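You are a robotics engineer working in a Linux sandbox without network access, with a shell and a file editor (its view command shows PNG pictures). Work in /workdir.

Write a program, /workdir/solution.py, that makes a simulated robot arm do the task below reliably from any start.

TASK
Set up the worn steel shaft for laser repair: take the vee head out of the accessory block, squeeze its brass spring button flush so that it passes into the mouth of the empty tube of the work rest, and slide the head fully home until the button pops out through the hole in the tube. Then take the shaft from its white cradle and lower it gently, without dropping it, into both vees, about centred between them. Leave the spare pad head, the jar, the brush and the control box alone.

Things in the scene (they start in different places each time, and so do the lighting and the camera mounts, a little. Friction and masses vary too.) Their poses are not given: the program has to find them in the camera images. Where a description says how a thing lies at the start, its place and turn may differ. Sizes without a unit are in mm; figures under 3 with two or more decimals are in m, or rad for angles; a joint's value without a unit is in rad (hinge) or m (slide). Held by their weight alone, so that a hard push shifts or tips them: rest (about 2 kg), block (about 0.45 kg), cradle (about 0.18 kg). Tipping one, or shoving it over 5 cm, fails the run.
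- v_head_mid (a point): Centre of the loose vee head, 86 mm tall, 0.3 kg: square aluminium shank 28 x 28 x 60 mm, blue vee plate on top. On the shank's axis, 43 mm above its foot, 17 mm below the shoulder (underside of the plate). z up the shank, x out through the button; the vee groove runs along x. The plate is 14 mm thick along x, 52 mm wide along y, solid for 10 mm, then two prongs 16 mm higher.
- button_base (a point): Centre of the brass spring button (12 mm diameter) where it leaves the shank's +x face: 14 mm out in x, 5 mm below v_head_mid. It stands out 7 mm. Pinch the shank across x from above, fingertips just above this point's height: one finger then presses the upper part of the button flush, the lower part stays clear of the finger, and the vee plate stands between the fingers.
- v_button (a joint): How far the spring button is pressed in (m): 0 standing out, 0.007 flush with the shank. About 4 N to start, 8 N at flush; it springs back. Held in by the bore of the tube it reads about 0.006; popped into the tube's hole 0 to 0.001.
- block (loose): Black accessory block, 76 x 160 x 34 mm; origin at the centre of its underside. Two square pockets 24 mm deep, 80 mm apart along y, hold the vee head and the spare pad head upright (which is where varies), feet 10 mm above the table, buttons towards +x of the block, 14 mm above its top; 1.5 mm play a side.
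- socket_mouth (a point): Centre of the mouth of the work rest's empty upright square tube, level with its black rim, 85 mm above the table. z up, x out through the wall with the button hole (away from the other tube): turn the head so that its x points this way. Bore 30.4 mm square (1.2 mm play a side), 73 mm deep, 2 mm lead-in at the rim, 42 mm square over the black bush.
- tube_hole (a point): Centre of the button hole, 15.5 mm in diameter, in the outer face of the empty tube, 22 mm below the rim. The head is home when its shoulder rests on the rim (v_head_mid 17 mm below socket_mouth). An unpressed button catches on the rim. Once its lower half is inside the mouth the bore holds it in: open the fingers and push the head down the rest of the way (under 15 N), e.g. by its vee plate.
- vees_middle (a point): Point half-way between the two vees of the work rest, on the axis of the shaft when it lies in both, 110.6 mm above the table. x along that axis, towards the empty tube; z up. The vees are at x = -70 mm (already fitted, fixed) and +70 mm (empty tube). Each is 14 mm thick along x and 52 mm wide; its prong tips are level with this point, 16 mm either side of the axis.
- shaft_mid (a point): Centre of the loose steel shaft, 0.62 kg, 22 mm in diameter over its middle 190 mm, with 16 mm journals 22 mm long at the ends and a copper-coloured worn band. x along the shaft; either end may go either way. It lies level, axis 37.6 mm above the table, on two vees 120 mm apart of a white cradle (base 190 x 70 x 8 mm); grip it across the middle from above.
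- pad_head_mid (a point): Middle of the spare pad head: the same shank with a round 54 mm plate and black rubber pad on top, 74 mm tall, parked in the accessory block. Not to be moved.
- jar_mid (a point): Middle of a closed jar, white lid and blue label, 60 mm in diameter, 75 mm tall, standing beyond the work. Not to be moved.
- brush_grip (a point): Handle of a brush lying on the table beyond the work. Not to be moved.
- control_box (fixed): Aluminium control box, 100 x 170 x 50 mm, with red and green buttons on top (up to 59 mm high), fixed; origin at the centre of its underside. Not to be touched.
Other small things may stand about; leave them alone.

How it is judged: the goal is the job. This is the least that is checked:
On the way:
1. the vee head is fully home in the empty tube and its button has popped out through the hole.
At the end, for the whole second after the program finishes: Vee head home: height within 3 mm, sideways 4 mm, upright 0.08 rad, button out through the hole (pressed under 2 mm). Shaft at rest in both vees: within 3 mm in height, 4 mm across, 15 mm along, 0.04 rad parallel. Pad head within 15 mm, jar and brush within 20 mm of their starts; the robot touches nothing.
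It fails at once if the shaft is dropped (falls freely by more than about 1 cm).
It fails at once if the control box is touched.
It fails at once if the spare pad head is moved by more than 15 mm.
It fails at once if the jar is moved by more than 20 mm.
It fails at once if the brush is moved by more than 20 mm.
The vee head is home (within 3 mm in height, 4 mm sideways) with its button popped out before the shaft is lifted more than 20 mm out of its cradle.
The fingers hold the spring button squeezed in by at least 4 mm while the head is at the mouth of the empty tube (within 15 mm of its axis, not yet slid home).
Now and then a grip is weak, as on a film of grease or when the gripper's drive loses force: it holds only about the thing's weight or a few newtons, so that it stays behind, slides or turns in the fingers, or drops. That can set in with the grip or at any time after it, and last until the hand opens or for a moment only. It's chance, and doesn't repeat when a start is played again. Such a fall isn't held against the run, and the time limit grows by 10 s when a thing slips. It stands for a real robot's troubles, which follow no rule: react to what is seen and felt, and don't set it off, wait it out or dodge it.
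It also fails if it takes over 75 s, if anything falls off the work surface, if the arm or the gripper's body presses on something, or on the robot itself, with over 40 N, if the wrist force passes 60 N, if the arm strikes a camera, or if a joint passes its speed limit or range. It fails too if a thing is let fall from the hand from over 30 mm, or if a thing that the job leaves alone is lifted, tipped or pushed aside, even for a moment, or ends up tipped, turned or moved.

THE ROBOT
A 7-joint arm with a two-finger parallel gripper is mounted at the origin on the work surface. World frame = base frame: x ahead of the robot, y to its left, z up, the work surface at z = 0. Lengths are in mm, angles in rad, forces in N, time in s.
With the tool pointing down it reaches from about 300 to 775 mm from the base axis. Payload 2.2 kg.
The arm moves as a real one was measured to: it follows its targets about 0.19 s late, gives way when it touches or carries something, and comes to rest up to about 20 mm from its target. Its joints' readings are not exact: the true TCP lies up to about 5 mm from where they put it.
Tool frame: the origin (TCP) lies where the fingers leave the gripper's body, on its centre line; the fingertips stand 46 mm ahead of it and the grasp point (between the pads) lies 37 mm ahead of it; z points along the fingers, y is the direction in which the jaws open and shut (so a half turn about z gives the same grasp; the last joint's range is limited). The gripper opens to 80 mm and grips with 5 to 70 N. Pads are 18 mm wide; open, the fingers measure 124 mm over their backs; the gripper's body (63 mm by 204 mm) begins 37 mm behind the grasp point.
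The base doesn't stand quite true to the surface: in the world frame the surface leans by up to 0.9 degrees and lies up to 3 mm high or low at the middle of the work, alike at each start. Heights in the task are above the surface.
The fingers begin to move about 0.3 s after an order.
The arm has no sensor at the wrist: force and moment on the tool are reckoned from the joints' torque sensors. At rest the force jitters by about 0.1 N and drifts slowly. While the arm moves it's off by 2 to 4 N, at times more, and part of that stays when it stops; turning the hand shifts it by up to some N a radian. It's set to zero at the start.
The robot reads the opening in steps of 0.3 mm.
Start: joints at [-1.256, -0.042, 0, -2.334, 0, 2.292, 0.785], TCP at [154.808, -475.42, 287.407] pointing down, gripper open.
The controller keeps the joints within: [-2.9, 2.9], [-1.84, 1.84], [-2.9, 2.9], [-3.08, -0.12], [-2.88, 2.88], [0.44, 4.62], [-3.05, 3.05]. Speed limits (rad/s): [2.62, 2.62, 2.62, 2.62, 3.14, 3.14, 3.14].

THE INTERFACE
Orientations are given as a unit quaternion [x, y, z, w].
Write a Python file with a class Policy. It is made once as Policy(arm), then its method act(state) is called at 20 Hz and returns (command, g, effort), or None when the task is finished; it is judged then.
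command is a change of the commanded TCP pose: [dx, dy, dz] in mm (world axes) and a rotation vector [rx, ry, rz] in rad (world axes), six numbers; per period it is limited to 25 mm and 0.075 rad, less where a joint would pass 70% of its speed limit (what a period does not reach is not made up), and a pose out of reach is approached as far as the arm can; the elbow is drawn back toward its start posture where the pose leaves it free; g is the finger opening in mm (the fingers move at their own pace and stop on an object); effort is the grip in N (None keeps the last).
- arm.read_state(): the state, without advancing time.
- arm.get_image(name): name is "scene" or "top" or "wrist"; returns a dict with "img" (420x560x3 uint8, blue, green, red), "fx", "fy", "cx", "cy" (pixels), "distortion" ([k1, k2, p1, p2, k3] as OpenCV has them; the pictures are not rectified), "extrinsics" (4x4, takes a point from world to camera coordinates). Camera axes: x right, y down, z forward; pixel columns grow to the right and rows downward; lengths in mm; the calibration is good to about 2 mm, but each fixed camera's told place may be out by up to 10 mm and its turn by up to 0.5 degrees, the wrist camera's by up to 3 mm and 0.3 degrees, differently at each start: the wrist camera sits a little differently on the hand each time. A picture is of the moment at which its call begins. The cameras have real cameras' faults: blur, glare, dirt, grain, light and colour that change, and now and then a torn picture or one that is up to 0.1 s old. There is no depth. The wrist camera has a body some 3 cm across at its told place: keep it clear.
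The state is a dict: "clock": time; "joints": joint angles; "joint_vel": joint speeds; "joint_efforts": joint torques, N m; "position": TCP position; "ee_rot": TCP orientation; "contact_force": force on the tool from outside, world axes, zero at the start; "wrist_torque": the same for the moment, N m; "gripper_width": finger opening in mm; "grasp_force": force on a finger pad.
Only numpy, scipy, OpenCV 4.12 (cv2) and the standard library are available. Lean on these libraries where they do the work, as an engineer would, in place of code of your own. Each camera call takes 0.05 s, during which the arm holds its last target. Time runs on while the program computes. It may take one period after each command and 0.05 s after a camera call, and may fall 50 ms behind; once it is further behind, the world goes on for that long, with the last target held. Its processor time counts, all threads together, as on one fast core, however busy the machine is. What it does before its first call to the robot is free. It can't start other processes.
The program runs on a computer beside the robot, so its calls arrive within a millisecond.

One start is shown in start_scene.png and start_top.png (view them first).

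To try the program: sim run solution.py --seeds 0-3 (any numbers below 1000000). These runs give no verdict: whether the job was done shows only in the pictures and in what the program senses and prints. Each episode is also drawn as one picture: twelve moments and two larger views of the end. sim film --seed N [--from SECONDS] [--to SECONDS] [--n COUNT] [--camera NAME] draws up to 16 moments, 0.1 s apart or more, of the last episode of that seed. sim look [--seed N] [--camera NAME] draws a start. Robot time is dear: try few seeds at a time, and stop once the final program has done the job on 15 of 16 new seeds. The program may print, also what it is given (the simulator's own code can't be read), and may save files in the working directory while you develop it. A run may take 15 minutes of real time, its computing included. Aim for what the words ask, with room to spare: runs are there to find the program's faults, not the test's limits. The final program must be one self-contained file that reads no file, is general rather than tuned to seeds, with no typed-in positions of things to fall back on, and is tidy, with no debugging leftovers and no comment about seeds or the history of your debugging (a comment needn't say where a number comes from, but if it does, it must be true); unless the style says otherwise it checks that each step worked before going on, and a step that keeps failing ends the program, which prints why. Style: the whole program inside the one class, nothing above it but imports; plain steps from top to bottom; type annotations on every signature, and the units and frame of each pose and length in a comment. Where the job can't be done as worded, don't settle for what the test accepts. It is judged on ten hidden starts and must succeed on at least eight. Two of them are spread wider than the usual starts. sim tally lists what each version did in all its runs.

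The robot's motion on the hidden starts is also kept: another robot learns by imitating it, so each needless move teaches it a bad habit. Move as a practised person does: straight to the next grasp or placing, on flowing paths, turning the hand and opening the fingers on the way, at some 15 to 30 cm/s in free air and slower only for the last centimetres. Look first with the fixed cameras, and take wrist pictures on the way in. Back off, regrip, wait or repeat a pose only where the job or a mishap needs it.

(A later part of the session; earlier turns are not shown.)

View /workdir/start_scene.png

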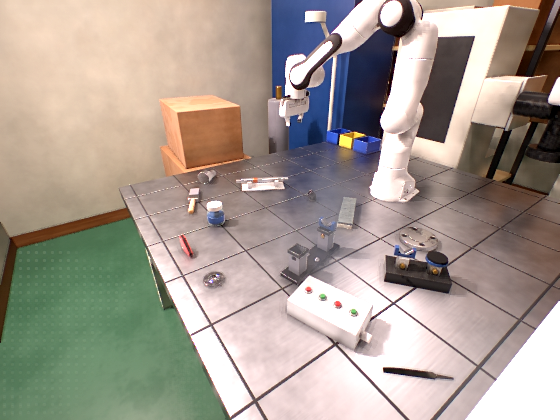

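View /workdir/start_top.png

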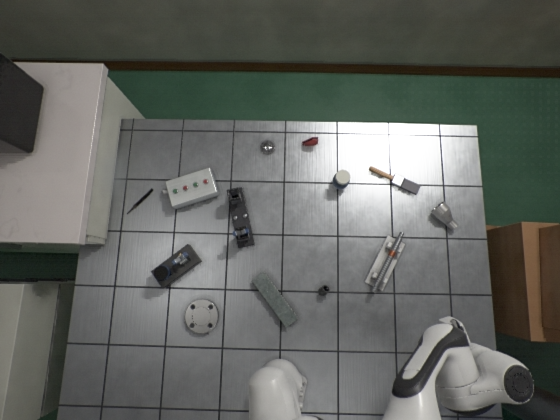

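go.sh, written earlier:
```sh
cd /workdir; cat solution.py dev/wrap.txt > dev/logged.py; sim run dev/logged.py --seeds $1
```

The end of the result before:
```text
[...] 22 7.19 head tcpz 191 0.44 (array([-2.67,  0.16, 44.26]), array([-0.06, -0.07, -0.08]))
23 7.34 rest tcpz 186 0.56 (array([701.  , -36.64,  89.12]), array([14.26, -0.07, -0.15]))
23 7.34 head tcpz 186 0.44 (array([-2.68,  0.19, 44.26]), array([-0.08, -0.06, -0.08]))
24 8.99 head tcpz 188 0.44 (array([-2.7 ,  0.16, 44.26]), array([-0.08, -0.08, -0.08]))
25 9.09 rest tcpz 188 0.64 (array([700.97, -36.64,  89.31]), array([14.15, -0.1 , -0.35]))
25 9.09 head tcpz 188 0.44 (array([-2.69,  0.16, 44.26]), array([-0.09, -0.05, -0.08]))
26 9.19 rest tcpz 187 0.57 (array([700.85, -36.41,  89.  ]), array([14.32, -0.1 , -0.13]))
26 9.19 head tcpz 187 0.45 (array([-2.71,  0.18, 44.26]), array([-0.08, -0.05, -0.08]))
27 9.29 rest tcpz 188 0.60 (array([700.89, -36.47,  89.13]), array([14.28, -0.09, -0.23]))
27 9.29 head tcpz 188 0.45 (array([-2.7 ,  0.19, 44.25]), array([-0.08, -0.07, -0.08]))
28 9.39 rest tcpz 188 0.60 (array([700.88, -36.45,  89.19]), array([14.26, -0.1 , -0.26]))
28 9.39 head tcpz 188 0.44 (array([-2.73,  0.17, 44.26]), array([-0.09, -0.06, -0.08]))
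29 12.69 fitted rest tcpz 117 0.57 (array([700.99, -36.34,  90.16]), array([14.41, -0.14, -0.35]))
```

```bash
cd /workdir && cat -n solution.py | sed -n 1,420p
```

```bash
cd /workdir && cat -n solution.py | sed -n 421,900p; cat dev/wrap.txt dev/go.sh dev/sum.py dev/show.py
```

```text
     1	from typing import Any, Callable, Generator, Sequence
     2	
     3	import cv2
     4	import numpy as np
     5	from scipy.spatial.transform import Rotation
     6	
     7	
     8	class Policy:
     9	    """Fits the vee head into the work rest, then lays the shaft in the two vees.
    10	
    11	    Units are mm, rad, N and s unless a comment says otherwise.
    12	    A *pose* is a 4x4 matrix from a thing's frame to the world frame. The head's frame is v_head_mid, the
    13	    block's is v_head_mid with y towards the pad head, the rest's is socket_mouth, and the shaft's is
    14	    shaft_mid with x towards the copper band. A *grip* is such a matrix from a held thing to the tool frame.
    15	    A *place* is a TCP pose as [x, y, z, tilt about x, tilt about y, yaw] in the world frame; without tilt
    16	    the tool points down. A *view* is a rectified picture with its camera's pose.
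    17	    Steps that move the arm are generators: they yield one command per period.
    18	    """
    19	
    20	    Steps = Generator[tuple, None, Any]
    21	
    22	    class Mishap(Exception):
    23	        """A step did not work, but may on another try."""
    24	
    25	    TRIES = 4
    26	    LAG = 0.135           # s by which the arm follows the plan once its dynamics are fed forward
    27	    SPEED = 270.0         # mm/s in free air
    28	    TURN_SPEED = 1.25     # rad/s in free air
    29	    EFFORT = 70.0         # N on a finger pad
    30	    TIP = 46.0            # mm along tool z from the TCP to the fingertips
    31	    HEAD_HALF = 43.0      # mm along the head's z from v_head_mid to its foot and to its prong tips
    32	    HEAD_CRUISE = 225.0   # mm, world z of the TCP at which a held head clears everything
    33	    SHAFT_CRUISE = 185.0  # mm, world z of the TCP at which a held shaft or the fingers clear everything
    34	    SEAT = 24.7           # mm from the rim up to the TCP when the palm rests on a head that is home
    35	    VEES = (-70.0, 0.0, 25.6)  # mm, vees_middle in the rest's frame
    36	
    37	    def __init__(self, arm: Any) -> None:
    38	        cv2.setNumThreads(1)
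    39	        self.arm = arm
    40	        self.state: dict = {}
    41	        self.models = self.build_models()
    42	        self.rectifiers: dict[str, tuple] = {}
    43	        self.camera_shift = np.zeros(3)        # mm, tool frame: true minus told position of the wrist camera
    44	        self.block = self.head = self.rest = self.shaft = np.eye(4)  # poses, set by survey()
    45	        self.survey_corrected = False
    46	        self.head_site, self.shaft_site = "block", "cradle"          # where each of the two now is
    47	        self.holding = ""                      # name of the thing in the fingers
    48	        self.grip = self.first_grip = np.eye(4)  # grip as last seen, and as taken
    49	        self.firm_width = 0.0                  # mm, finger opening when the grip was taken
    50	        self.firm_place = np.zeros(6)          # place where the fingers last had that opening
    51	        self.job = self.run()
    52	
    53	    def act(self, state: dict) -> tuple | None:
    54	        self.state = state
    55	        return next(self.job, None)
    56	
    57	    # ------------------------------------------------------------------------------------------ the job
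    58	
    59	    def run(self) -> Steps:
    60	        self.start_motion()
    61	        try:
    62	            self.survey()
    63	            yield from self.until_done(self.fit_head, self.find_head_again)
    64	            yield from self.until_done(self.lay_shaft, self.find_shaft_again)
    65	            print("Done: the head is home and the shaft lies in both vees.")
    66	        except RuntimeError as reason:
    67	            print(f"Stopped: {reason}.")
    68	
    69	    def until_done(self, step: Callable[[], Steps], recover: Callable[[], Steps]) -> Steps:
    70	        for attempt in range(self.TRIES):
    71	            try:
    72	                if attempt:
    73	                    yield from recover()
    74	                return (yield from step())
    75	            except self.Mishap as mishap:
    76	                print(f"{self.state['clock']:.1f} s: {mishap}.")
    77	                self.brake()
    78	        raise RuntimeError(f"{step.__name__} failed {self.TRIES} times")
    79	
    80	    def survey(self) -> None:
    81	        """Finds the block, the rest and the shaft to some 20 mm in the fixed cameras."""
    82	        self.calibrate_wrist_camera()
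    83	        for _ in range(self.TRIES):
    84	            views = [self.picture("top"), self.picture("scene")]
    85	            block_score, self.block, block_seen = self.find_slab(views, "block", (160, 76, 25), self.pose((-40, 0, 28), -np.pi / 2))
    86	            rest_score, self.rest, _ = self.find_slab(views, "rest", (220, 60, 12), self.pose((70, 0, 73)))
    87	            shaft_score, self.shaft = self.find_shaft(views, "cradle", 37.6)
    88	            if min(block_score, rest_score, shaft_score) > 0.3:
    89	                self.head = self.head_in_block(sum(map(self.button_side, views, block_seen)))
    90	                self.state = self.arm.read_state()
    91	                return
    92	        raise RuntimeError("the fixed cameras do not show the block, the rest and the shaft")
    93	
    94	    def correct_survey(self, surveyed: np.ndarray, seen: np.ndarray) -> None:
    95	        """Takes the top camera's error, measured once at the block, off the rest and the shaft."""
    96	        if not self.survey_corrected:
    97	            error = self.pose((*(seen - surveyed)[:2, 3], 0))
    98	            self.rest, self.shaft, self.survey_corrected = error @ self.rest, error @ self.shaft, True
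    99	
   100	    def fit_head(self) -> Steps:
   101	        if self.head_site == "tube":
   102	            yield from self.come_down_on_head()
   103	        else:
   104	            yield from self.pick_head()
   105	            yield from self.insert_head()
   106	        yield from self.seat_head()
   107	        yield from self.leave_head()
   108	
   109	    def pick_head(self) -> Steps:
   110	        """Pinches the shank across the button, with the prong tips just clear of the palm, and lifts it."""
   111	        yaw = self.grasp_yaw(self.head, self.rest, np.pi / 2, 2 * np.pi)
   112	        self.opening = 56.0
   113	
   114	        def around_head(pose: np.ndarray) -> np.ndarray:
   115	            return self.over(pose, self.HEAD_HALF - 0.3, yaw)
   116	
   117	        if self.head_site == "block":
   118	            sightings = yield from self.approach("block", self.block, around_head, self.HEAD_CRUISE, 9.0, 1.5)
   119	            self.correct_survey(self.block, self.consensus(sightings))
   120	            self.block = self.consensus(sightings)
   121	            self.head = self.head_in_block(sum(self.button_side(view, pose) for view, pose in sightings))
   122	        else:
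   123	            sightings = yield from self.approach("head", self.head, around_head, self.HEAD_CRUISE, 9.0, 1.5)
   124	            self.head = self.consensus(sightings)
   125	        height = around_head(self.head)[2]
   126	        if (yield from self.press(height, 30.0, then_opening=0.0)) > height + 3:
   127	            raise self.Mishap("the hand met something above the head")
   128	        yield from self.take("head", self.head, 28.0, 3.0)
   129	        yield from self.rise(self.HEAD_CRUISE, 50.0)
   130	
   131	    def insert_head(self) -> Steps:
   132	        """Carries the head to the empty tube and slides it in as far as the fingers allow."""
   133	        yaw = self.reachable_yaw(self.heading(self.rest) + self.heading(self.grip), 2 * np.pi, self.rest, self.end()[5])
   134	
   135	        def foot_on_mouth(rest: np.ndarray) -> np.ndarray:
   136	            return self.place_of(self.level(rest) @ self.pose((0, 0, self.HEAD_HALF)) @ np.linalg.inv(self.grip), yaw)
   137	
   138	        cruise = self.HEAD_CRUISE
   139	        for _ in range(self.TRIES):
   140	            self.rest = self.consensus((yield from self.approach("rest", self.rest, foot_on_mouth, cruise, 10.0, 1.2)))
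   141	            mouth = foot_on_mouth(self.rest)[2]
   142	            if (yield from self.lower_to_rim(mouth - 6)) < mouth - 8:
   143	                return
   144	            print(f"{self.state['clock']:.1f} s: the foot caught on the rim.")
   145	            cruise = mouth + 12
   146	            yield from self.rise(cruise, 8.0)
   147	        raise RuntimeError("the head's foot does not go into the tube")
   148	
   149	    def lower_to_rim(self, guided_below: float) -> Steps:
   150	        """Lowers the squeezed head until the fingertips all but touch the rim; returns the TCP's world z.
   151	
   152	        Fingers that pressed on the rim would drag the rest along as they open.
   153	        """
   154	        reached = yield from self.press(self.rest[2, 3] + self.TIP + 2.0, 35.0, guided_below, then_opening=60.0)
   155	        if self.touched:
   156	            self.stroke(self.end() + (0, 0, 1.5, 0, 0, 0), ramp=0.1)
   157	        return reached
   158	
   159	    def seat_head(self) -> Steps:
   160	        """Lets go and pushes the head home with the palm. One that stands on its button is squeezed again."""
   161	        seat = self.rest[2, 3] + self.SEAT
   162	        for _ in range(self.TRIES):
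   163	            button_inside = self.place()[2] < self.rest[2, 3] + self.TIP + 4.5
   164	            yield from self.release(60.0, 40.0)
   165	            reached = yield from self.press(seat - 20, 35.0, np.inf, firm_above=seat + 1.5 if button_inside else np.inf)
   166	            if abs(reached - seat) < 2.2:
   167	                return
   168	            if reached < seat:
   169	                raise self.Mishap("there is no head in the tube")
   170	            print(f"{self.state['clock']:.1f} s: the head stands {reached - seat:.0f} mm proud, squeezing its button again.")
   171	            yield from self.squeeze(28.0)
   172	            yield from self.lower_to_rim(np.inf)
   173	        raise RuntimeError("the head does not go home")
   174	
   175	    def leave_head(self) -> Steps:
   176	        """Draws the hand up off the head, and notes where the rest stands if it has been shifted."""
   177	        yield from self.rise(self.SHAFT_CRUISE + 15, 8.0)
   178	        score, seen = self.locate(self.picture("wrist"), "fitted rest", self.rest, 12.0)
   179	        if score > 0.35 and np.linalg.norm(seen[:2, 3] - self.rest[:2, 3]) > 2.5:
   180	            self.rest = self.pose((*seen[:2, 3], self.rest[2, 3]), self.heading(seen))
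   181	        yield from self.wait_for(lambda: self.planned()[2] > self.rest[2, 3] + 70, 1.0)
   182	
   183	    def lay_shaft(self) -> Steps:
   184	        if self.shaft_site == "vees" and self.lies_in_vees(self.shaft):
   185	            return
   186	        yield from self.pick_shaft()
   187	        yield from self.lower_shaft()
   188	        yield from self.release(50.0, 30.0)
   189	        yield from self.rise(self.SHAFT_CRUISE + 15, 40.0)
   190	        yield from self.follow(0.0)
   191	        for _ in range(self.TRIES):
   192	            score, seen = self.locate(self.picture("wrist"), "shaft", self.shaft, 6.0)
   193	            if score > 0.35 and self.lies_in_vees(seen):
   194	                return
   195	            yield self.command()
   196	        raise self.Mishap("the shaft is not seen lying in both vees")
   197	
   198	    def pick_shaft(self) -> Steps:
   199	        """Grips the shaft across its middle, deep in the pads where the table allows, and lifts it."""
   200	        yaw = self.grasp_yaw(self.shaft, self.rest, 0.0, np.pi)
   201	        depth = 38.0 if self.shaft_site == "table" else 34.0  # mm along tool z from the TCP to the shaft's axis
   202	        roll = self.clear_roll(self.shaft, depth, yaw)
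   203	        self.opening = 50.0
   204	
   205	        def around_shaft(pose: np.ndarray) -> np.ndarray:
   206	            return self.over(pose, depth, yaw, roll)
   207	
   208	        name = "cradle" if self.shaft_site == "cradle" else "shaft"
   209	        sightings = yield from self.approach(name, self.shaft, around_shaft, self.SHAFT_CRUISE + 15, 24.0, 2.0)
   210	        self.shaft = self.consensus(sightings)
   211	        height = around_shaft(self.shaft)[2]
   212	        if (yield from self.press(height, 60.0, then_opening=0.0)) > height + 4:
   213	            raise self.Mishap("the hand met something beside the shaft")
   214	        yield from self.take("shaft", self.shaft, 22.0, 6.1)
   215	        yield from self.rise(max(self.SHAFT_CRUISE, height + 15), self.SHAFT_CRUISE - 45 - height)
   216	
   217	    def lower_shaft(self) -> Steps:
   218	        """Carries the shaft over the vees and sets it down until they bear it."""
   219	        turn = self.heading(self.grip)
   220	        yaw = self.reachable_yaw(self.heading(self.rest), np.pi, self.rest, self.end()[5])
   221	        self.shaft = self.level(self.rest) @ self.pose(self.VEES, yaw - turn - self.heading(self.rest))
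   222	
   223	        def in_vees() -> np.ndarray:
   224	            return self.place_of(self.shaft @ np.linalg.inv(self.grip), yaw)
   225	
   226	        self.travel(self.at_height(in_vees(), self.SHAFT_CRUISE), 240.0, 0.6)
   227	        yield from self.follow(0.45)
   228	        for _ in range(self.TRIES):
   229	            self.watch_grip(self.picture("wrist"))
   230	            self.stroke(in_vees() + (0, 0, 8, 0, 0, 0), 90.0, 0.4)
   231	            yield from self.follow(0.3)
   232	            self.watch_grip(self.picture("wrist"))
   233	            self.stroke(self.at_height(in_vees(), self.end()[2]), ramp=0.2)
   234	            reached = yield from self.press(in_vees()[2] - 10, 20.0)
   235	            if reached > in_vees()[2] + 3:
   236	                self.watch_grip(self.picture("wrist"))
   237	            if self.touched and abs(reached - in_vees()[2]) < 3.5:
   238	                return
   239	            print(f"{self.state['clock']:.1f} s: the shaft stopped {reached - in_vees()[2]:.0f} mm above its place.")
   240	            yield from self.rise(max(reached, in_vees()[2]) + 15, 12.0)
   241	        raise RuntimeError("the shaft does not settle into the vees")
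   242	
   243	    def lies_in_vees(self, shaft: np.ndarray) -> bool:
   244	        relative = np.linalg.inv(self.level(self.rest) @ self.pose(self.VEES)) @ shaft
   245	        return bool((abs(relative[:3, 3]) < (11, 3.5, 3)).all() and abs(relative[1, 0]) < 0.035)
   246	
   247	    # ----------------------------------------------------------------------------------- after a mishap
   248	
   249	    def look_back(self, cruise: float) -> Steps:
   250	        """Opens the hand, goes back over the spot of the mishap at world z `cruise`, and returns a view."""
   251	        spot = self.firm_place if self.holding else self.end()
   252	        self.holding, self.load, self.opening = "", 0.0, 70.0
   253	        if self.planned()[2] < self.SHAFT_CRUISE - 5:
   254	            yield from self.follow(0.0)
   255	            yield from self.release(56.0, 40.0)
   256	            yield from self.rise(cruise, self.SHAFT_CRUISE - 20 - self.planned()[2])
   257	        self.stroke(np.r_[spot[:2], cruise, 0, 0, self.end()[5]])
   258	        yield from self.follow(-self.LAG)
   259	        return self.picture("wrist")
   260	
   261	    def find_head_again(self) -> Steps:
   262	        view = yield from self.look_back(self.HEAD_CRUISE)
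   263	        sites = [("block", self.block), ("tube", self.rest @ self.pose((0, 0, 11))), ("tube", self.rest @ self.pose((0, 0, -17)))]
   264	        fits = [(*self.locate(view, "head", guess, 6.0), site) for site, guess in sites]
   265	        score, self.head, self.head_site = max(fits, key=lambda fit: fit[0])
   266	        if score < 0.35:
   267	            raise RuntimeError("the head is neither in the block nor in the tube")
   268	        if self.head_site == "block":
   269	            self.head = self.head_in_block(self.button_side(view, self.head))
   270	
   271	    def come_down_on_head(self) -> Steps:
   272	        """Brings the open hand down around a head that stands in the tube."""
   273	        self.opening = 60.0
   274	        goal = self.over(self.rest, self.head[2, 3] - self.rest[2, 3] + self.HEAD_HALF + 10, self.end()[5])
   275	        self.stroke(self.at_height(goal, self.end()[2]), ramp=0.3)
   276	        yield from self.follow(0.3)
   277	        self.stroke(goal, 130.0, 0.4)
   278	        yield from self.follow(0.15)
   279	
   280	    def find_shaft_again(self) -> Steps:
   281	        sites = (("cradle", "cradle", 37.6), ("table", "shaft", 11.0), ("vees", "shaft", self.rest[2, 3] + self.VEES[2]))
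   282	        view = yield from self.look_back(self.HEAD_CRUISE)
   283	        fits = []
   284	        for site, name, height in sites:
   285	            score, pose = self.locate(view, name, self.find_shaft([view], name, height)[1], 6.0)
   286	            fits.append((score + self.copper(view, pose), pose, site))
   287	        score, self.shaft, self.shaft_site = max(fits, key=lambda fit: fit[0])
   288	        if score < 0.55:
   289	            views = [self.picture("top"), self.picture("scene")]
   290	            fits = [(*self.find_shaft(views, name, height), site) for site, name, height in sites[:2]]
   291	            score, self.shaft, self.shaft_site = max(fits, key=lambda fit: fit[0])
   292	        self.state = self.arm.read_state()
   293	
   294	    # ------------------------------------------------------------------------------------------- skills
   295	
   296	    def approach(self, name: str, pose: np.ndarray, goal: Callable[[np.ndarray], np.ndarray], cruise: float,
   297	                 gap: float, tolerance: float) -> Steps:
   298	        """Travels at world z `cruise` and sinks to `gap` above the place `goal(pose)`, looking on the way in.
   299	
   300	        Ends while the hand still sinks, once it is within `tolerance` sideways. Returns the (view, pose) seen.
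   301	        """
   302	        self.travel(self.at_height(goal(pose), cruise))
   303	        yield from self.follow(0.35)
   304	        if self.holding:
   305	            self.watch_grip(self.picture("wrist"))
   306	            yield self.command()
   307	        self.stroke(self.at_height(self.end(), min(self.end()[2], goal(pose)[2] + gap + 55)), 120.0, 0.4)
   308	        sightings: list[tuple] = []
   309	        deadline = self.state["clock"] + 5
   310	        while self.state["clock"] < deadline:
   311	            view = self.picture("wrist")
   312	            score, seen = self.locate(view, name, pose, 6.0 if len(sightings) > 1 else 24.0)
   313	            if self.holding:
   314	                self.watch_grip(view)
   315	            if score > 0.38:
   316	                sightings.append((view, seen))
   317	                pose = self.consensus(sightings)
   318	            gate = goal(pose) + (0, 0, gap, 0, 0, 0)
   319	            if sightings:
   320	                self.stroke(self.at_height(gate, self.end()[2]), ramp=0.25 if len(sightings) < 3 else 0.15)
   321	            if len(sightings) > 1:
   322	                self.stroke(gate, 130.0, 0.35)
   323	            miss = abs(self.miss(gate))
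   324	            if len(sightings) > 3 and miss[2] < 10 and max(miss[:2]) < tolerance and miss[5] < 0.02:
   325	                return sightings
   326	            yield self.command()
   327	        if self.holding:
   328	            raise RuntimeError(f"the wrist camera does not show the {name} where it should be")
   329	        raise self.Mishap(f"the wrist camera does not show the {name} where it should be")
   330	
   331	    def press(self, floor: float, speed: float, guided_below: float = -np.inf, firm_above: float = np.inf,
   332	              then_opening: float | None = None) -> Steps:
   333	        """Sinks towards `floor` until it feels a light touch, and returns the TCP's height (all in world z).
   334	
   335	        Below `guided_below` the hand gives way sideways. Above `firm_above` it pushes through up to 18 N.
   336	        `then_opening` is ordered so that the fingers move on arrival.
   337	        """
   338	        self.touched = False
   339	        unloaded, bias = np.median(self.forces[-6:]), self.bias[2]
   340	        self.stroke(self.at_height(self.end(), floor), speed, 0.2)
   341	        while self.state["clock"] < self.finish_time() + self.LAG:
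   342	            height = self.place()[2]
   343	            force = np.mean(self.forces[-2:]) - unloaded
   344	            behind = height - self.planned(-self.LAG)[2]
   345	            if force > 18 if height > firm_above else force > 8 or (force > 3.5 and behind > 2.5):
   346	                self.touched, self.bias[2] = True, bias
   347	                self.origin, self.strokes = self.at_height(self.planned(), height), []
   348	                break
   349	            if height < guided_below:
   350	                self.steering[:2] = 0
   351	            if then_opening is not None and self.state["clock"] > self.finish_time() - 0.15 and behind < 2.5:
   352	                self.opening = then_opening
   353	            yield self.command()
   354	        return self.place()[2]
   355	
   356	    def squeeze(self, width: float) -> Steps:
   357	        """Closes the fingers on something `width` thick; a weak grip is opened and taken again."""
   358	        for _ in range(self.TRIES):
   359	            self.opening = 0.0
   360	            yield from self.wait_for(lambda: self.state["gripper_width"] < width + 12, 1.0)
   361	            self.steering[:2] = 0
   362	            firm = yield from self.wait_for(lambda: self.state["grasp_force"] > 0.85 * self.EFFORT, 0.5)
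   363	            if self.state["gripper_width"] < width - 4 or (firm and self.state["gripper_width"] > width + 2):
   364	                raise self.Mishap(f"the fingers closed to {self.state['gripper_width']:.0f} mm, not {width:.0f}")
   365	            if firm:
   366	                return
   367	            print(f"{self.state['clock']:.1f} s: the grip is weak, taking it again.")
   368	            yield from self.release(width + 22, width + 16)
   369	        raise RuntimeError("the grip stays weak")
   370	
   371	    def take(self, name: str, pose: np.ndarray, width: float, weight: float) -> Steps:
   372	        """Grips a thing and notes how it sits: the pads centre it along tool y and square it up."""
   373	        yield from self.squeeze(width)
   374	        grip = np.linalg.inv(self.tool_pose()) @ pose
   375	        quarter = np.pi / 2 * round(self.heading(grip) / (np.pi / 2))
   376	        self.grip = self.first_grip = self.pose((grip[0, 3], 0, grip[2, 3]), quarter) @ np.diag([1.0, -1, -1, 1])
   377	        self.holding, self.load, self.firm_width = name, weight, self.state["gripper_width"]
   378	
   379	    def release(self, opening: float, clear: float) -> Steps:
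   380	        """Orders `opening` and waits until the fingers are `clear` apart."""
   381	        self.holding, self.opening, self.load = "", opening, 0.0
   382	        if not (yield from self.wait_for(lambda: self.state["gripper_width"] > clear, 1.5)):
   383	            raise RuntimeError("the fingers do not open")
   384	
   385	    def rise(self, height: float, clear: float) -> Steps:
   386	        """Starts straight up to world z `height`; ends `clear` higher, so that the next move blends in."""
   387	        self.origin, self.strokes, self.steering = self.place(), [], np.ones(6)
   388	        start = self.origin[2]
   389	        self.stroke(self.at_height(self.origin, height), 200.0, 0.45 if height - start > 25 else 0.25)
   390	        yield from self.wait_for(lambda: self.planned()[2] > start + clear, 2.0)
   391	
   392	    def reachable_yaw(self, yaw: float, period: float, pose: np.ndarray, near: float) -> float:
   393	        """The equivalent of `yaw` nearest to `near` that the last joint can hold over `pose`."""
   394	        options = yaw + period * np.arange(-3, 4)
   395	        return float(min(options, key=lambda option: abs(option - near) + self.wrist_strain(option, pose)))
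   396	
   397	    def grasp_yaw(self, thing: np.ndarray, target: np.ndarray, across: float, period: float) -> float:
   398	        """Of the two grasps of a thing, the one with the least turning up to laying it along the target."""
   399	        def cost(yaw: float) -> float:
   400	            later = self.reachable_yaw(yaw + self.heading(target) - self.heading(thing), period, target, yaw)
   401	            return abs(yaw - self.end()[5]) + abs(later - yaw) + self.wrist_strain(yaw, thing) + self.wrist_strain(later, target)
   402	
   403	        return float(min(self.heading(thing) + across + np.pi * np.arange(-3, 4), key=cost))
   404	
   405	    @staticmethod
   406	    def wrist_strain(yaw: float, pose: np.ndarray) -> float:
   407	        """A cost that grows steeply as the last joint nears the end of its range."""
   408	        return 100 * max(0.0, abs(np.pi / 4 + np.arctan2(pose[1, 3], pose[0, 3]) - yaw) - 2.6)
   409	
   410	    def clear_roll(self, shaft: np.ndarray, depth: float, yaw: float) -> float:
   411	        """The least roll of the hand about the shaft that keeps the gripper's body off the rest and the block."""
   412	        solid = np.vstack([self.models[name]["points"] @ pose[:3, :3].T + pose[:3, 3]
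   413	                           for name, pose in (("fitted rest", self.rest), ("empty block", self.block))])
   414	
   415	        def room(roll: float) -> float:
   416	            place = self.over(shaft, depth, yaw, roll)
   417	            local = self.orientation(place).inv().apply(solid - place[:3])
   418	            outside = np.c_[abs(local[:, :2]) - (31.5, 102), local[:, 2]].clip(0)
   419	            return float(np.linalg.norm(outside, axis=1).min())
   420
```

```text
   421	        rolls = (0.0,) if self.shaft_site == "table" else (0.0, 0.12, -0.12, 0.22, -0.22, 0.32, -0.32)
   422	        best = next((roll for roll in rolls if room(roll) > 14), max(rolls, key=room))
   423	        if room(best) == 0:
   424	            raise RuntimeError("there is no room for the hand beside the shaft")
   425	        return best
   426	
   427	    def over(self, pose: np.ndarray, distance: float, near_yaw: float, roll: float = 0.0) -> np.ndarray:
   428	        """The place `distance` above a pose and square with it, swung by `roll` about tool x."""
   429	        yaw = near_yaw + (self.heading(pose) - near_yaw + np.pi / 4) % (np.pi / 2) - np.pi / 4
   430	        tool = self.pose(pose[:3, 3], yaw)
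   431	        tool[:3, :3] = tool[:3, :3] @ Rotation.from_rotvec([np.pi + roll, 0, 0]).as_matrix()
   432	        return self.place_of(tool @ self.pose((0, 0, -distance)), yaw)
   433	
   434	    # ------------------------------------------------------------------------------------------- motion
   435	
   436	    def start_motion(self) -> None:
   437	        """The plan is a sum of overlapping strokes from an origin; the commands make the arm follow it."""
   438	        self.origin = self.place_of(self.tool_pose(), self.heading(self.tool_pose()))  # place
   439	        self.strokes: list[tuple] = []         # (start time, run time, ramp time, change of place, sideways bow)
   440	        self.sent = self.origin.copy()         # place last commanded
   441	        self.bias = np.zeros(6)                # integrated tracking error, as a change of place
   442	        self.steering = np.ones(6)             # 0 where the hand is left to give way
   443	        self.opening, self.load = 80.0, 0.0    # mm between the fingers, N carried
   444	        self.forces = [0.0]                    # N, world z, one per command
   445	        self.touched = False                   # whether the last press ended on something
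   446	        self.last_command = self.state["clock"]
   447	
   448	    def place(self) -> np.ndarray:
   449	        return self.place_of(self.tool_pose(), self.sent[5])
   450	
   451	    def miss(self, goal: np.ndarray) -> np.ndarray:
   452	        """Goal place minus present place, the sideways part taken 70 mm down the tool."""
   453	        error = goal - self.place()
   454	        error[:2] += 70 * error[[4, 3]] * (-1, 1)
   455	        return error
   456	
   457	    def planned(self, ahead: float = 0.0) -> np.ndarray:
   458	        """The place that the plan holds `ahead` seconds from now."""
   459	        def covered(time: float, ramp: float) -> float:
   460	            if time > ramp:
   461	                return time - ramp / 2
   462	            return (time - ramp / np.pi * np.sin(np.pi * time / ramp)) / 2 if time > 0 else 0.0
   463	
   464	        place = self.origin.copy()
   465	        for start, run, ramp, change, bow in self.strokes:
   466	            time = self.state["clock"] + ahead - start
   467	            share = (covered(time, ramp) - covered(time - run, ramp)) / run
   468	            place += share * change + 4 * share * (1 - share) * bow
   469	        return place
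   470	
   471	    def end(self) -> np.ndarray:
   472	        return self.planned(1000.0)
   473	
   474	    def finish_time(self) -> float:
   475	        return max((start + run + ramp for start, run, ramp, _, _ in self.strokes), default=0.0)
   476	
   477	    def stroke(self, goal: np.ndarray, speed: float = SPEED, ramp: float = 0.5, bow: Sequence[float] = (0.0,) * 6) -> None:
   478	        """Adds a smooth move from the plan's end to the place `goal`, starting now."""
   479	        change = goal - self.end()
   480	        length = np.hypot(np.linalg.norm(change[:3]), 3 * np.linalg.norm(bow))
   481	        run = max(ramp, length / speed, np.linalg.norm(change[3:]) / self.TURN_SPEED)
   482	        if abs(change).max() > 1e-6:
   483	            self.strokes.append((self.state["clock"], run, ramp, change, np.asarray(bow)))
   484	
   485	    def travel(self, goal: np.ndarray, speed: float = SPEED, ramp: float = 0.5) -> None:
   486	        """A stroke that bows outwards where the straight line would fold the arm up near its base."""
   487	        middle = (self.end()[:2] + goal[:2]) / 2
   488	        radius = min(np.linalg.norm(self.end()[:2]), np.linalg.norm(goal[:2]), 400.0)
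   489	        self.stroke(goal, speed, ramp, np.r_[middle * max(0.0, radius / np.linalg.norm(middle) - 1), np.zeros(4)])
   490	
   491	    def brake(self) -> None:
   492	        """Replaces the plan by a smooth stop."""
   493	        ramp = 0.3
   494	        change = (self.planned(0.01) - self.planned()) / 0.01 * ramp
   495	        self.origin = self.planned() - change / 2
   496	        self.strokes = [(self.state["clock"] - ramp, ramp, ramp, change, np.zeros(6))]
   497	
   498	    def wait_for(self, condition: Callable[[], bool], timeout: float) -> Steps:
   499	        deadline = self.state["clock"] + timeout
   500	        while not condition():
   501	            if self.state["clock"] >= deadline:
   502	                return False
   503	            yield self.command()
   504	        return True
   505	
   506	    def follow(self, remaining: float) -> Steps:
   507	        """Follows the plan until `remaining` seconds before its end."""
   508	        yield from self.wait_for(lambda: self.state["clock"] >= self.finish_time() - remaining, 10.0)
   509	
   510	    def command(self) -> tuple:
   511	        """One period's command: the plan, what the arm needs to follow it, and feedback on the error."""
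   512	        self.feel_grip()
   513	        self.forces.append(self.state["contact_force"][2])
   514	        period, self.last_command = min(self.state["clock"] - self.last_command, 0.1), self.state["clock"]
   515	        error = self.miss(self.planned(-self.LAG)) * self.steering
   516	        most = np.repeat([3.0, 0.01], 3)  # mm, rad
   517	        self.bias = np.clip(self.bias + 1.7 * period * np.clip(error, -most, most), -8 * most, 8 * most)
   518	        before, here, after = (self.planned(ahead) for ahead in (-0.05, 0.0, 0.05))
   519	        lead = self.feed_forward((after - before) / 0.1, (after + before - 2 * here) / 0.05 ** 2, error)
   520	        change = here + lead + self.bias + 0.2 * error - self.sent
   521	        change /= max(1.0, np.linalg.norm(change[:3]) / 24, np.linalg.norm(change[3:]) / 0.07)
   522	        turn = self.orientation(self.sent + change) * self.orientation(self.sent).inv()
   523	        self.sent = self.sent + change
   524	        return np.r_[change[:3], turn.as_rotvec()], self.opening, self.EFFORT
   525	
   526	    def feel_grip(self) -> None:
   527	        if self.holding and self.state["gripper_width"] > self.firm_width - 2:
   528	            self.firm_place = self.place()
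   529	        if self.holding and self.state["gripper_width"] < 8:
   530	            raise self.Mishap(f"the {self.holding} slipped out of the fingers")
   531	
   532	    def feed_forward(self, velocity: np.ndarray, acceleration: np.ndarray, error: np.ndarray) -> np.ndarray:
   533	        """How far the target must lead (a change of place) to overcome inertia, damping, friction and load.
   534	
   535	        The constants are in SI units, per joint or at the TCP, fitted to recorded moves of this arm.
   536	        """
   537	        per_si = np.repeat([1000.0, 1.0], 3)
   538	        jacobian = self.jacobian()
   539	        inverse = np.linalg.pinv(jacobian)
   540	        elbow_drift = -0.5 * self.state["joints"][2] * (np.eye(7) - inverse @ jacobian)[2]
   541	        wanted_rates = inverse @ ((velocity + 3 * error) / per_si) + elbow_drift
   542	        stiffness = np.diag([17, 35.5, 23.5, 19, 43, 34, 9.3]) + jacobian.T * np.repeat([378, 17], 3) @ jacobian
   543	        damping = np.diag([4.6, 7.3, 3.2, 4.5, 3, 3, 1]) + jacobian.T * np.repeat([34, 2.3], 3) @ jacobian
   544	        inertia = np.diag([0.63, 0.86, 0.12, 0, 0.03, 0.03, 0.03]) + 4.6 * jacobian[:3].T @ jacobian[:3]
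   545	        friction = np.array([0.29, 1.08, 0.36, 0.83, 1.19, 0.91, 0.47]) * np.tanh(wanted_rates / 0.006)
   546	        weight = self.load * jacobian[2] + (0, -1.06, 0, 0.69, 0, -0.19, 0)
   547	        torque = inertia @ inverse @ (acceleration / per_si) + damping @ inverse @ (velocity / per_si) + friction + weight
   548	        return jacobian @ np.linalg.solve(stiffness, torque) * per_si
   549	
   550	    def jacobian(self) -> np.ndarray:
   551	        """From joint rates to the TCP's velocity (m/s) and turn rate in the world frame."""
   552	        lengths, offsets = (0, 0, 0, 82.5, -82.5, 0, 88), (333, 0, 316, 0, 384, 0, 0)  # mm, modified DH
   553	        twists = np.pi / 2 * np.array([0, -1, 1, 1, -1, 1, 1])
   554	        frame, axes, arms = np.eye(4), [], []
   555	        for length, offset, twist, angle in zip(lengths, offsets, twists, self.state["joints"]):
   556	            link = self.moved(np.eye(4), np.array([length, 0, 0, twist, 0, 0]))
   557	            frame = frame @ link @ self.pose((0, 0, offset), angle)
   558	            axes.append(frame[:3, 2])
   559	            arms.append((self.state["position"] - frame[:3, 3]) / 1000)
   560	        return np.c_[np.cross(axes, arms), axes].T
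   561	
   562	    # -------------------------------------------------------------------------------------------- poses
   563	
   564	    @staticmethod
   565	    def pose(position: Sequence[float], yaw: float = 0.0) -> np.ndarray:
   566	        c, s = np.cos(yaw), np.sin(yaw)
   567	        return np.array([[c, -s, 0, position[0]], [s, c, 0, position[1]], [0, 0, 1, position[2]], [0, 0, 0, 1]])
   568	
   569	    @staticmethod
   570	    def heading(pose: np.ndarray) -> float:
   571	        return float(np.arctan2(pose[1, 0], pose[0, 0]))
   572	
   573	    def level(self, pose: np.ndarray) -> np.ndarray:
   574	        return self.pose(pose[:3, 3], self.heading(pose))
   575	
   576	    @staticmethod
   577	    def moved(pose: np.ndarray, step: np.ndarray) -> np.ndarray:
   578	        """A pose shifted by step[:3] and turned about its own origin by step[3:], both in the outer frame."""
   579	        result = pose.copy()
   580	        result[:3, 3] += step[:3]
   581	        result[:3, :3] = Rotation.from_rotvec(step[3:]).as_matrix() @ pose[:3, :3]
   582	        return result
   583	
   584	    @staticmethod
   585	    def step_between(start: np.ndarray, end: np.ndarray) -> np.ndarray:
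   586	        return np.r_[end[:3, 3] - start[:3, 3], Rotation.from_matrix(end[:3, :3] @ start[:3, :3].T).as_rotvec()]
   587	
   588	    def consensus(self, sightings: list[tuple]) -> np.ndarray:
   589	        """The median of the latest poses seen, which a torn or stale picture does not disturb."""
   590	        last = sightings[-1][1]
   591	        return self.moved(last, np.median([self.step_between(last, pose) for _, pose in sightings[-5:]], 0))
   592	
   593	    def tool_pose(self) -> np.ndarray:
   594	        pose = self.pose(self.state["position"])
   595	        pose[:3, :3] = Rotation.from_quat(self.state["ee_rot"]).as_matrix()
   596	        return pose
   597	
   598	    @staticmethod
   599	    def orientation(place: np.ndarray) -> Rotation:
   600	        return Rotation.from_euler("XYZ", place[3:]) * Rotation.from_rotvec([np.pi, 0, 0])
   601	
   602	    @staticmethod
   603	    def place_of(tool: np.ndarray, near_yaw: float) -> np.ndarray:
   604	        angles = Rotation.from_matrix(tool[:3, :3] * (1, -1, -1)).as_euler("XYZ")
   605	        angles[2] = near_yaw + (angles[2] - near_yaw + np.pi) % (2 * np.pi) - np.pi
   606	        return np.r_[tool[:3, 3], angles]
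   607	
   608	    @staticmethod
   609	    def at_height(place: np.ndarray, height: float) -> np.ndarray:
   610	        return np.r_[place[:2], height, place[3:]]
   611	
   612	    # ----------------------------------------------------------------------------------- finding things
   613	
   614	    def calibrate_wrist_camera(self) -> None:
   615	        """Finds how the wrist camera sits on the hand from where it sees the open fingertips."""
   616	        for _ in range(self.TRIES):
   617	            view = self.in_tool_frame(self.picture("wrist"))
   618	            _, pose = self.search(view, "fingers", np.eye(4), 4.0, [0.0], 1.2)
   619	            score, pose = self.refine(view, "fingers", pose, (3, 3, 2, 1e-5, 1e-5, 1e-5))
   620	            if score > 0.38 and np.linalg.norm(pose[:3, 3]) < 4.5:
   621	                self.camera_shift = -pose[:3, 3]
   622	                return
   623	        print("The fingertips are not seen clearly; keeping the wrist camera's told place.")
   624	
   625	    def find_slab(self, views: list[dict], name: str, size: Sequence[float], origin: np.ndarray) -> tuple[float, np.ndarray, list]:
   626	        """Finds a thing by its dark base of `size` (length, width, height); `origin` is its frame on that base."""
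   627	        points, colour = self.from_above(views[0], size[2])
   628	        grey = cv2.morphologyEx(np.ascontiguousarray(colour[..., 0]), cv2.MORPH_CLOSE, np.ones((3, 3), np.uint8))
   629	        points, grey = points[::2, ::2], cv2.pyrDown(grey)
   630	        x, y = np.meshgrid(*[np.arange(-16, 17) * 8.0] * 2)
   631	        yaws = np.arange(0, np.pi, np.pi / 30)
   632	        contrasts = []
   633	        for yaw in yaws:
   634	            margin = np.maximum(abs(x * np.cos(yaw) + y * np.sin(yaw)) - size[0] / 2,
   635	                                abs(y * np.cos(yaw) - x * np.sin(yaw)) - size[1] / 2)
   636	            inner, outer = (np.clip(1 - abs(margin - middle) / 10, 0, 1) for middle in (-9, 10))
   637	            contrasts.append(cv2.filter2D(grey, -1, (outer / outer.sum() - inner / inner.sum()).astype(np.float32)))
   638	        best_yaws = yaws[np.argmax(contrasts, 0)]
   639	        guesses = [self.pose(points[at], best_yaws[at] + turn) @ origin
   640	                   for at in self.peaks(np.max(contrasts, 0), 3) for turn in (0, np.pi)]
   641	        score, poses = max((self.confirm(views, name, guess) for guess in guesses), key=lambda fit: fit[0])
   642	        return score, poses[0], poses
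   643	
   644	    def find_shaft(self, views: list[dict], name: str, height: float) -> tuple[float, np.ndarray]:
   645	        """Finds the shaft, lying level at world z `height`, by its copper band."""
   646	        points, colour = self.from_above(views[0], height + 5)
   647	        red = np.ascontiguousarray(colour[..., 1])
   648	        around_band = np.array([self.pose((0, 0, 0), yaw) @ self.pose((-32, side, 0))
   649	                                for yaw in np.arange(0, 2 * np.pi, 0.05) for side in (-3, 0, 3)])
   650	        fits = []
   651	        for at in self.peaks(cv2.GaussianBlur(red, (0, 0), 1.5) - cv2.GaussianBlur(red, (0, 0), 5), 6):
   652	            guesses = self.pose((*points[at][:2], height)) @ around_band
< truncated lines 233-314 >
...6SC2)
   735	        image = cv2.remap(shot["img"], *self.rectifiers[camera], cv2.INTER_LINEAR, borderMode=cv2.BORDER_REPLICATE)
   736	        logs = cv2.LUT(image, np.log(np.arange(256, dtype=np.float32) + 30))
   737	        colour = cv2.transform(logs, np.array([[0.25, 0.5, 0.25], [-0.7, 0, 0.7]], np.float32))
   738	        view = {"colour": cv2.GaussianBlur(colour, (0, 0), 0.7), "matrix": matrix, "tool": tool, "fields": {},
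   739	                "camera": np.linalg.inv(shot["extrinsics"]), "free": np.ones(image.shape[:2], np.uint8)}
   740	        if camera == "wrist":
   741	            view["camera"][:3, 3] += tool[:3, :3] @ self.camera_shift
   742	            self.mask_hand(view)
   743	        return view
   744	
   745	    def mask_hand(self, view: dict) -> None:
   746	        """Marks the pixels covered by the fingers and by what they hold."""
   747	        half = self.state["gripper_width"] / 2
   748	        # Boxes in the tool frame, as their spans along x, y and z.
   749	        boxes = [((-10, 10), (side * (half + inner), side * (half + outer)), span)
   750	                 for side in (-1, 1) for inner, outer, span in ((-1, 15, (26, 43)), (8, 26, (0, 28)))]
   751	        depth = self.grip[2, 3]
   752	        boxes += {"": [], "shaft": [((-30, 117), (-12, 12), (depth - 9, depth + 5))],
   753	                  "head": [((-14, 15), (-15, 15), (0, depth + 44)), ((-26, 27), (-8, 8), (0, depth - 16))]}[self.holding]
   754	        for spans in boxes:
   755	            corners = self.project(self.in_tool_frame(view), np.stack(np.meshgrid(*spans), 3).reshape(-1, 3))
   756	            cv2.fillConvexPoly(view["free"], cv2.convexHull(corners.astype(np.int32)), 0)
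   757	
   758	    @staticmethod
   759	    def in_tool_frame(view: dict) -> dict:
   760	        return view | {"camera": np.linalg.inv(view["tool"]) @ view["camera"], "free": np.ones_like(view["free"])}
   761	
   762	    @staticmethod
   763	    def project(view: dict, points: np.ndarray) -> np.ndarray:
   764	        rays = (points - view["camera"][:3, 3]) @ (view["camera"][:3, :3] @ view["matrix"].T)
   765	        return rays[..., :2] / np.maximum(rays[..., 2:], 1.0)
   766	
   767	    @staticmethod
   768	    def sample(image: np.ndarray, pixels: np.ndarray) -> np.ndarray:
   769	        return cv2.remap(image, pixels.astype(np.float32), None, cv2.INTER_LINEAR, borderMode=cv2.BORDER_REPLICATE)
   770	
   771	    def facing_edges(self, view: dict, name: str, pose: np.ndarray) -> tuple[np.ndarray, np.ndarray]:
   772	        """The model's edge points that its own solids do not hide, and their tangents, in its frame."""
   773	        model = self.models[name]
   774	        eye = (view["camera"][:3, 3] - pose[:3, 3]) @ pose[:3, :3]
   775	        side = np.cross(model["tangents"], eye - model["points"])
   776	        points = model["points"] + side * (model["radii"] / np.linalg.norm(side, axis=1))[:, None]
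   777	        start, rate = points.T[:, None], 1 / (eye - points + 1e-9).T[:, None]
   778	        low = (model["solids"].T[:3, :, None] + 0.2 - start) * rate
   779	        high = (model["solids"].T[3:, :, None] - 0.2 - start) * rate
   780	        hidden = (np.minimum(low, high).max(0).clip(0) < np.maximum(low, high).min(0)).any(0)
   781	        return points[~hidden], model["tangents"][~hidden]
   782	
   783	    def outline(self, view: dict, name: str, pose: np.ndarray) -> tuple[np.ndarray, np.ndarray, np.ndarray]:
   784	        """Pixels of the edges in sight, their directions, and how they move with a step of the pose."""
   785	        arms, tangents = (part @ pose[:3, :3].T for part in self.facing_edges(view, name, pose))
   786	        pixels = self.project(view, arms + pose[:3, 3])
   787	        shift = np.stack([self.project(view, arms + pose[:3, 3] + axis) - pixels for axis in np.eye(3)], 2)
   788	        along = np.einsum("nkj,nj->nk", shift, tangents)
   789	        length = np.linalg.norm(along, axis=1)
   790	        keep = ((pixels > 4) & (pixels < np.array(view["free"].shape[::-1]) - 5)).all(1)
   791	        keep[keep] = view["free"][tuple(pixels[keep].astype(int).T[::-1])]
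   792	        keep &= length > 0.25 * np.linalg.norm(shift, axis=1).max(1)
   793	        jacobian = np.concatenate([shift, np.cross(arms[:, None], shift)], 2)
   794	        return pixels[keep], along[keep] / length[keep, None], jacobian[keep]
   795	
   796	    @staticmethod
   797	    def edge_field(view: dict, blur: float) -> np.ndarray:
   798	        """Per pixel, the edge's direction as (cos, sin) of twice its angle, fading out where it is faint."""
   799	        if blur not in view["fields"]:
   800	            shrink = 2 if blur >= 2 else 1
   801	            colour = cv2.GaussianBlur(view["colour"], (0, 0), blur)[::shrink, ::shrink]
   802	            gx, gy = (cv2.Sobel(colour, cv2.CV_32F, *order, scale=0.125 * (0.7 + blur) / shrink) for order in ((1, 0), (0, 1)))
   803	            xx, yy, xy = (cv2.transform(product, np.ones((1, 2), np.float32)) for product in (gx * gx, gy * gy, gx * gy))
   804	            power = xx + yy
   805	            power += 4 * np.median(power[::8, ::8]) + 0.03 ** 2
   806	            view["fields"][blur] = cv2.merge([(yy - xx) / power, -2 * xy / power])
   807	        return view["fields"][blur]
   808	
   809	    @staticmethod
   810	    def doubled(along: np.ndarray) -> np.ndarray:
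   811	        """Directions in the form of the edge field."""
   812	        x, y = along[..., 0], along[..., 1]
   813	        return (np.stack([x * x - y * y, 2 * x * y], -1) / (x * x + y * y + 1e-9)[..., None]).astype(np.float32)
   814	
   815	    def best_of(self, view: dict, name: str, poses: np.ndarray, typical: np.ndarray, blur: float) -> np.ndarray:
   816	        """The pose whose edges agree best with the view; which edges show is judged at the typical pose."""
   817	        field = self.edge_field(view, blur)
   818	        points, tangents = self.facing_edges(view, name, typical)
   819	        turns, positions = poses[:, :3, :3].transpose(0, 2, 1), poses[:, None, :3, 3]
   820	        pixels = self.project(view, points @ turns + positions)
   821	        along = self.project(view, (points + tangents) @ turns + positions) - pixels
   822	        found = cv2.remap(field, (pixels * len(field) / len(view["colour"])).astype(np.float32), None, cv2.INTER_LINEAR)
   823	        return poses[np.einsum("pnk,pnk->p", found, self.doubled(along)).argmax()]
   824	
   825	    def search(self, view: dict, name: str, pose: np.ndarray, reach: float, turns: Sequence[float],
   826	               blur: float) -> tuple[float, np.ndarray]:
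   827	        """The best score and pose among sideways shifts of up to `reach` and the given turns about z."""
   828	        field = self.edge_field(view, blur)
   829	        scale = len(field) / len(view["colour"])
   830	        pixels, along, jacobian = self.outline(view, name, pose)
   831	        if len(pixels) < 20:
   832	            return 0.0, pose
   833	        pitch = (0.6 + 0.9 * blur) * np.linalg.norm(view["camera"][:3, 3] - pose[:3, 3]) / view["matrix"][0, 0]
   834	        pitch = max(pitch, reach / 12)
   835	        line = np.arange(-(reach // pitch), reach // pitch + 1) * pitch
   836	        grid = np.stack(np.meshgrid(line, line), 2).reshape(-1, 2).astype(np.float32)
   837	        rates = (scale * jacobian[:, :, :2].reshape(-1, 2)).astype(np.float32)
   838	        shifts = cv2.gemm(grid, rates, 1, None, 0, flags=cv2.GEMM_2_T)
   839	        best = (-1.0, pose)
   840	        for turn in turns:
   841	            at = shifts + (scale * (pixels + turn * jacobian[:, :, 5])).astype(np.float32).ravel()
   842	            found = cv2.remap(field, at.reshape(len(grid), -1, 2), None, cv2.INTER_NEAREST)
   843	            scores = np.einsum("gn,n->g", found.reshape(len(grid), -1), self.doubled(along).ravel()) / len(pixels)
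   844	            if scores.max() > best[0]:
   845	                best = (float(scores.max()), self.moved(pose, np.r_[grid[scores.argmax()], 0, 0, 0, turn]))
   846	        return best
   847	
   848	    def refine(self, view: dict, name: str, pose: np.ndarray, slack: Sequence[float]) -> tuple[float, np.ndarray]:
   849	        """Pulls the model's edges onto the view's by robust least squares; `slack` is the step expected.
   850	
   851	        The score, from 0 to 1, is the share of the model's edges that end on an edge in the view.
   852	        """
   853	        offsets = np.arange(-11, 11.1, 0.5)  # pixels across an edge
   854	        score = 0.0
   855	        for widths in ((4, 4, 2.5, 2.5, 1.5, 1.5), (1.5, 1, 1)):
   856	            pixels, along, jacobian = self.outline(view, name, pose)
   857	            if len(pixels) < 20:
   858	                return 0.0, pose
   859	            normal = along[:, ::-1] * (1, -1)
   860	            rows = np.einsum("nk,nkj->nj", normal, jacobian)
   861	            across = pixels[:, None] + normal[:, None] * offsets[:, None]
   862	            profile = sum(self.sample(view["colour"], across + along[:, None] * s) for s in (-3, -1.5, 0, 1.5, 3)) / 5
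   863	            slope = np.hypot(*np.moveaxis(profile[:, 2:] - profile[:, :-2], 2, 0))
   864	            before, here, after = slope[:, :-2], slope[:, 1:-1], slope[:, 2:]
   865	            noise = 2.5 * np.median(slope) + 0.015
   866	            strength = np.where((here >= before) & (here > after), here ** 2 / (here ** 2 + noise ** 2), 0)
   867	            edges = offsets[2:-2] + 0.25 * (after - before) / np.maximum(2 * here - before - after, 1e-6)
   868	            step, each = np.zeros(6), np.arange(len(pixels))
   869	            for width in widths:
   870	                pull = strength / (1 + 0.25 * ((edges - (rows @ step)[:, None]) / width) ** 2) ** 3
   871	                nearest = pull.argmax(1)
   872	                weighted = rows.T * pull[each, nearest] / 4
   873	                step = np.linalg.solve(weighted @ rows + np.diag(np.asarray(slack) ** -2.0), weighted @ edges[each, nearest])
   874	                score = float(pull[each, nearest].mean())
   875	            pose = self.moved(pose, step)
   876	        return score, pose
   877	
   878	    @staticmethod
   879	    def build_models() -> dict[str, dict]:
   880	        """Edge models in mm, each in its thing's frame (the fingers: open, in the tool frame).
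   881	
   882	        A model holds points on its edges, their tangents, a radius for points that stand for the flank of
   883	        a cylinder, and the boxes that hide edges. Sizes the task does not give were measured in pictures.
   884	        """
   885	        def chain(corners: list) -> list:
   886	            return list(zip(corners, corners[1:]))
   887	
   888	        def ring(x: float, y: float, z: float, half_x: float, half_y: float) -> list:
   889	            return chain([(x + a * half_x, y + b * half_y, z) for a, b in ((-1, -1), (1, -1), (1, 1), (-1, 1), (-1, -1))])
   890	
   891	        def part(edges: Sequence, solids: Sequence = (), radius: float = 0.0, spacing: float = 4.0) -> dict:
   892	            points, tangents = [], []
   893	            for a, b in np.array(edges, float):
   894	                length = np.linalg.norm(b - a)
   895	                count = max(1, round(min(length, 16 + 0.4 * length) / spacing))
   896	                points += [a + (b - a) * (i + 0.5) / count for i in range(count)]
   897	                tangents += [(b - a) / length] * count
   898	            return {"points": np.array(points), "tangents": np.array(tangents),
   899	                    "radii": np.full(len(points), radius), "solids": np.reshape(solids, (-1, 6))}
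   900	

_Base = Policy
class Policy(_Base):
    def __init__(s, arm):
        super().__init__(arm); s.log=[]; s.shots=[]; s.looks=[]; s.phase=''
    def prepare(s, camera, shot, tool):
        s.shots.append((s.state['clock'],camera,shot,tool,s.camera_shift.copy()))
        return super().prepare(camera, shot, tool)
    def locate(s, view, name, guess, *a, **k):
        r=super().locate(view,name,guess,*a,**k); s.looks.append((len(s.shots)-1,name,guess,r[1],r[0],0)); return r
    def refine(s, view, name, pose, slack):
        r=super().refine(view,name,pose,slack); s.sc=getattr(s,'sc',[])[-1:]+[r[0]]; return r
    def watch_grip(s, view):
        g=s.first_grip; super().watch_grip(view); s.looks.append((len(s.shots)-1,s.holding,g,s.grip,s.sc[0],1))
    def press(s,floor,*a,**k):
        z=yield from super().press(floor,*a,**k)
        print('  press t %.1f z-floor %.1f z-rim %.1f touched %d'%(s.state['clock'],z-floor,z-s.rest[2,3],s.touched)); return z
    def act(s, st):
        import pickle,os,traceback
        try: r=super().act(st)
        except Exception: traceback.print_exc(); print(traceback.format_exc()); r=None
        g=s.job; names=[]
        while g is not None and g.gi_frame is not None: names.append(g.gi_code.co_name); g=g.gi_yieldfrom
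        s.log.append(dict(st=s.state,ph='/'.join(names[1:]),place=s.place(),ref=s.planned(-s.LAG),sent=s.sent.copy(),bias=s.bias.copy(),g=s.opening))
        if not hasattr(s,'path'):
            s.path='/workdir/data/run_%03d.pkl'%len([f for f in os.listdir('/workdir/data') if f.startswith('run_')]); open(s.path,'w').close(); print(s.path)
        if r is None: pickle.dump((s.log,[(a,b,c|{'img':cv2.imencode('.jpg',c['img'],[cv2.IMWRITE_JPEG_QUALITY,97])[1]},d,e) for a,b,c,d,e in s.shots],s.looks),open(s.path,'wb'))
        return r
cd /workdir; cat solution.py dev/wrap.txt > dev/logged.py; sim run dev/logged.py --seeds $1
from common import *
for k in sys.argv[1:]:
    log,shots,looks=load(k)
    print('RUN',k,'shift',shots[-1][4])
    prev=None;seg=[]
    for l in log:
        if l['g']==0 and l['st']['gripper_width']<33: seg.append(l['st'])
        elif seg:
            w=[s['gripper_width'] for s in seg[2:]] or [0];f=[s['grasp_force'] for s in seg[2:]] or [0]
            print('  hold %.1f-%.1f w %.1f..%.1f f %.0f..%.0f'%(seg[0]['clock'],seg[-1]['clock'],min(w),max(w),min(f),max(f)));seg=[]
    import itertools
    for (n,h),g in itertools.groupby(sorted(looks,key=lambda l:(l[1],l[5])),key=lambda l:(l[1],l[5])):
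        g=list(g);ok=[l[3] for l in g if l[3] is not None]
        print('  %-12s'%n,h,'t %.1f-%.1f'%(shots[g[0][0]][0],shots[g[-1][0]][0]),' '.join('%02d'%(l[4]*100) for l in g[:16]),'' if not ok else (ok[-1][:3,3],'d0',ok[-1][:3,3]-g[0][2][:3,3],round(np.degrees(V.heading(ok[-1])-V.heading(g[0][2])),1),'sd',np.std([p[:3,3] for p in ok[-4:]],0)))
from common import *
log,shots,looks=load(sys.argv[1])
t0,t1,n=map(float,sys.argv[2:5])
for l in log[::int(n)]:
    s=l['st'];e=l['place']-l['ref'];e[3:]*=57.3
    if t0<=s['clock']<=t1: print(f"{s['clock']:5.2f} {l['ph'][:34]:34s}",'p %6.1f %6.1f %6.1f'%tuple(l['place'][:3]),'e'+' %4.1f'*6%tuple(e),'b'+' %4.1f'*3%tuple(l['bias'][:3]),'F'+' %4.1f'*3%tuple(s['contact_force']),'w %.1f %.0f'%(s['gripper_width'],s['grasp_force']))
```

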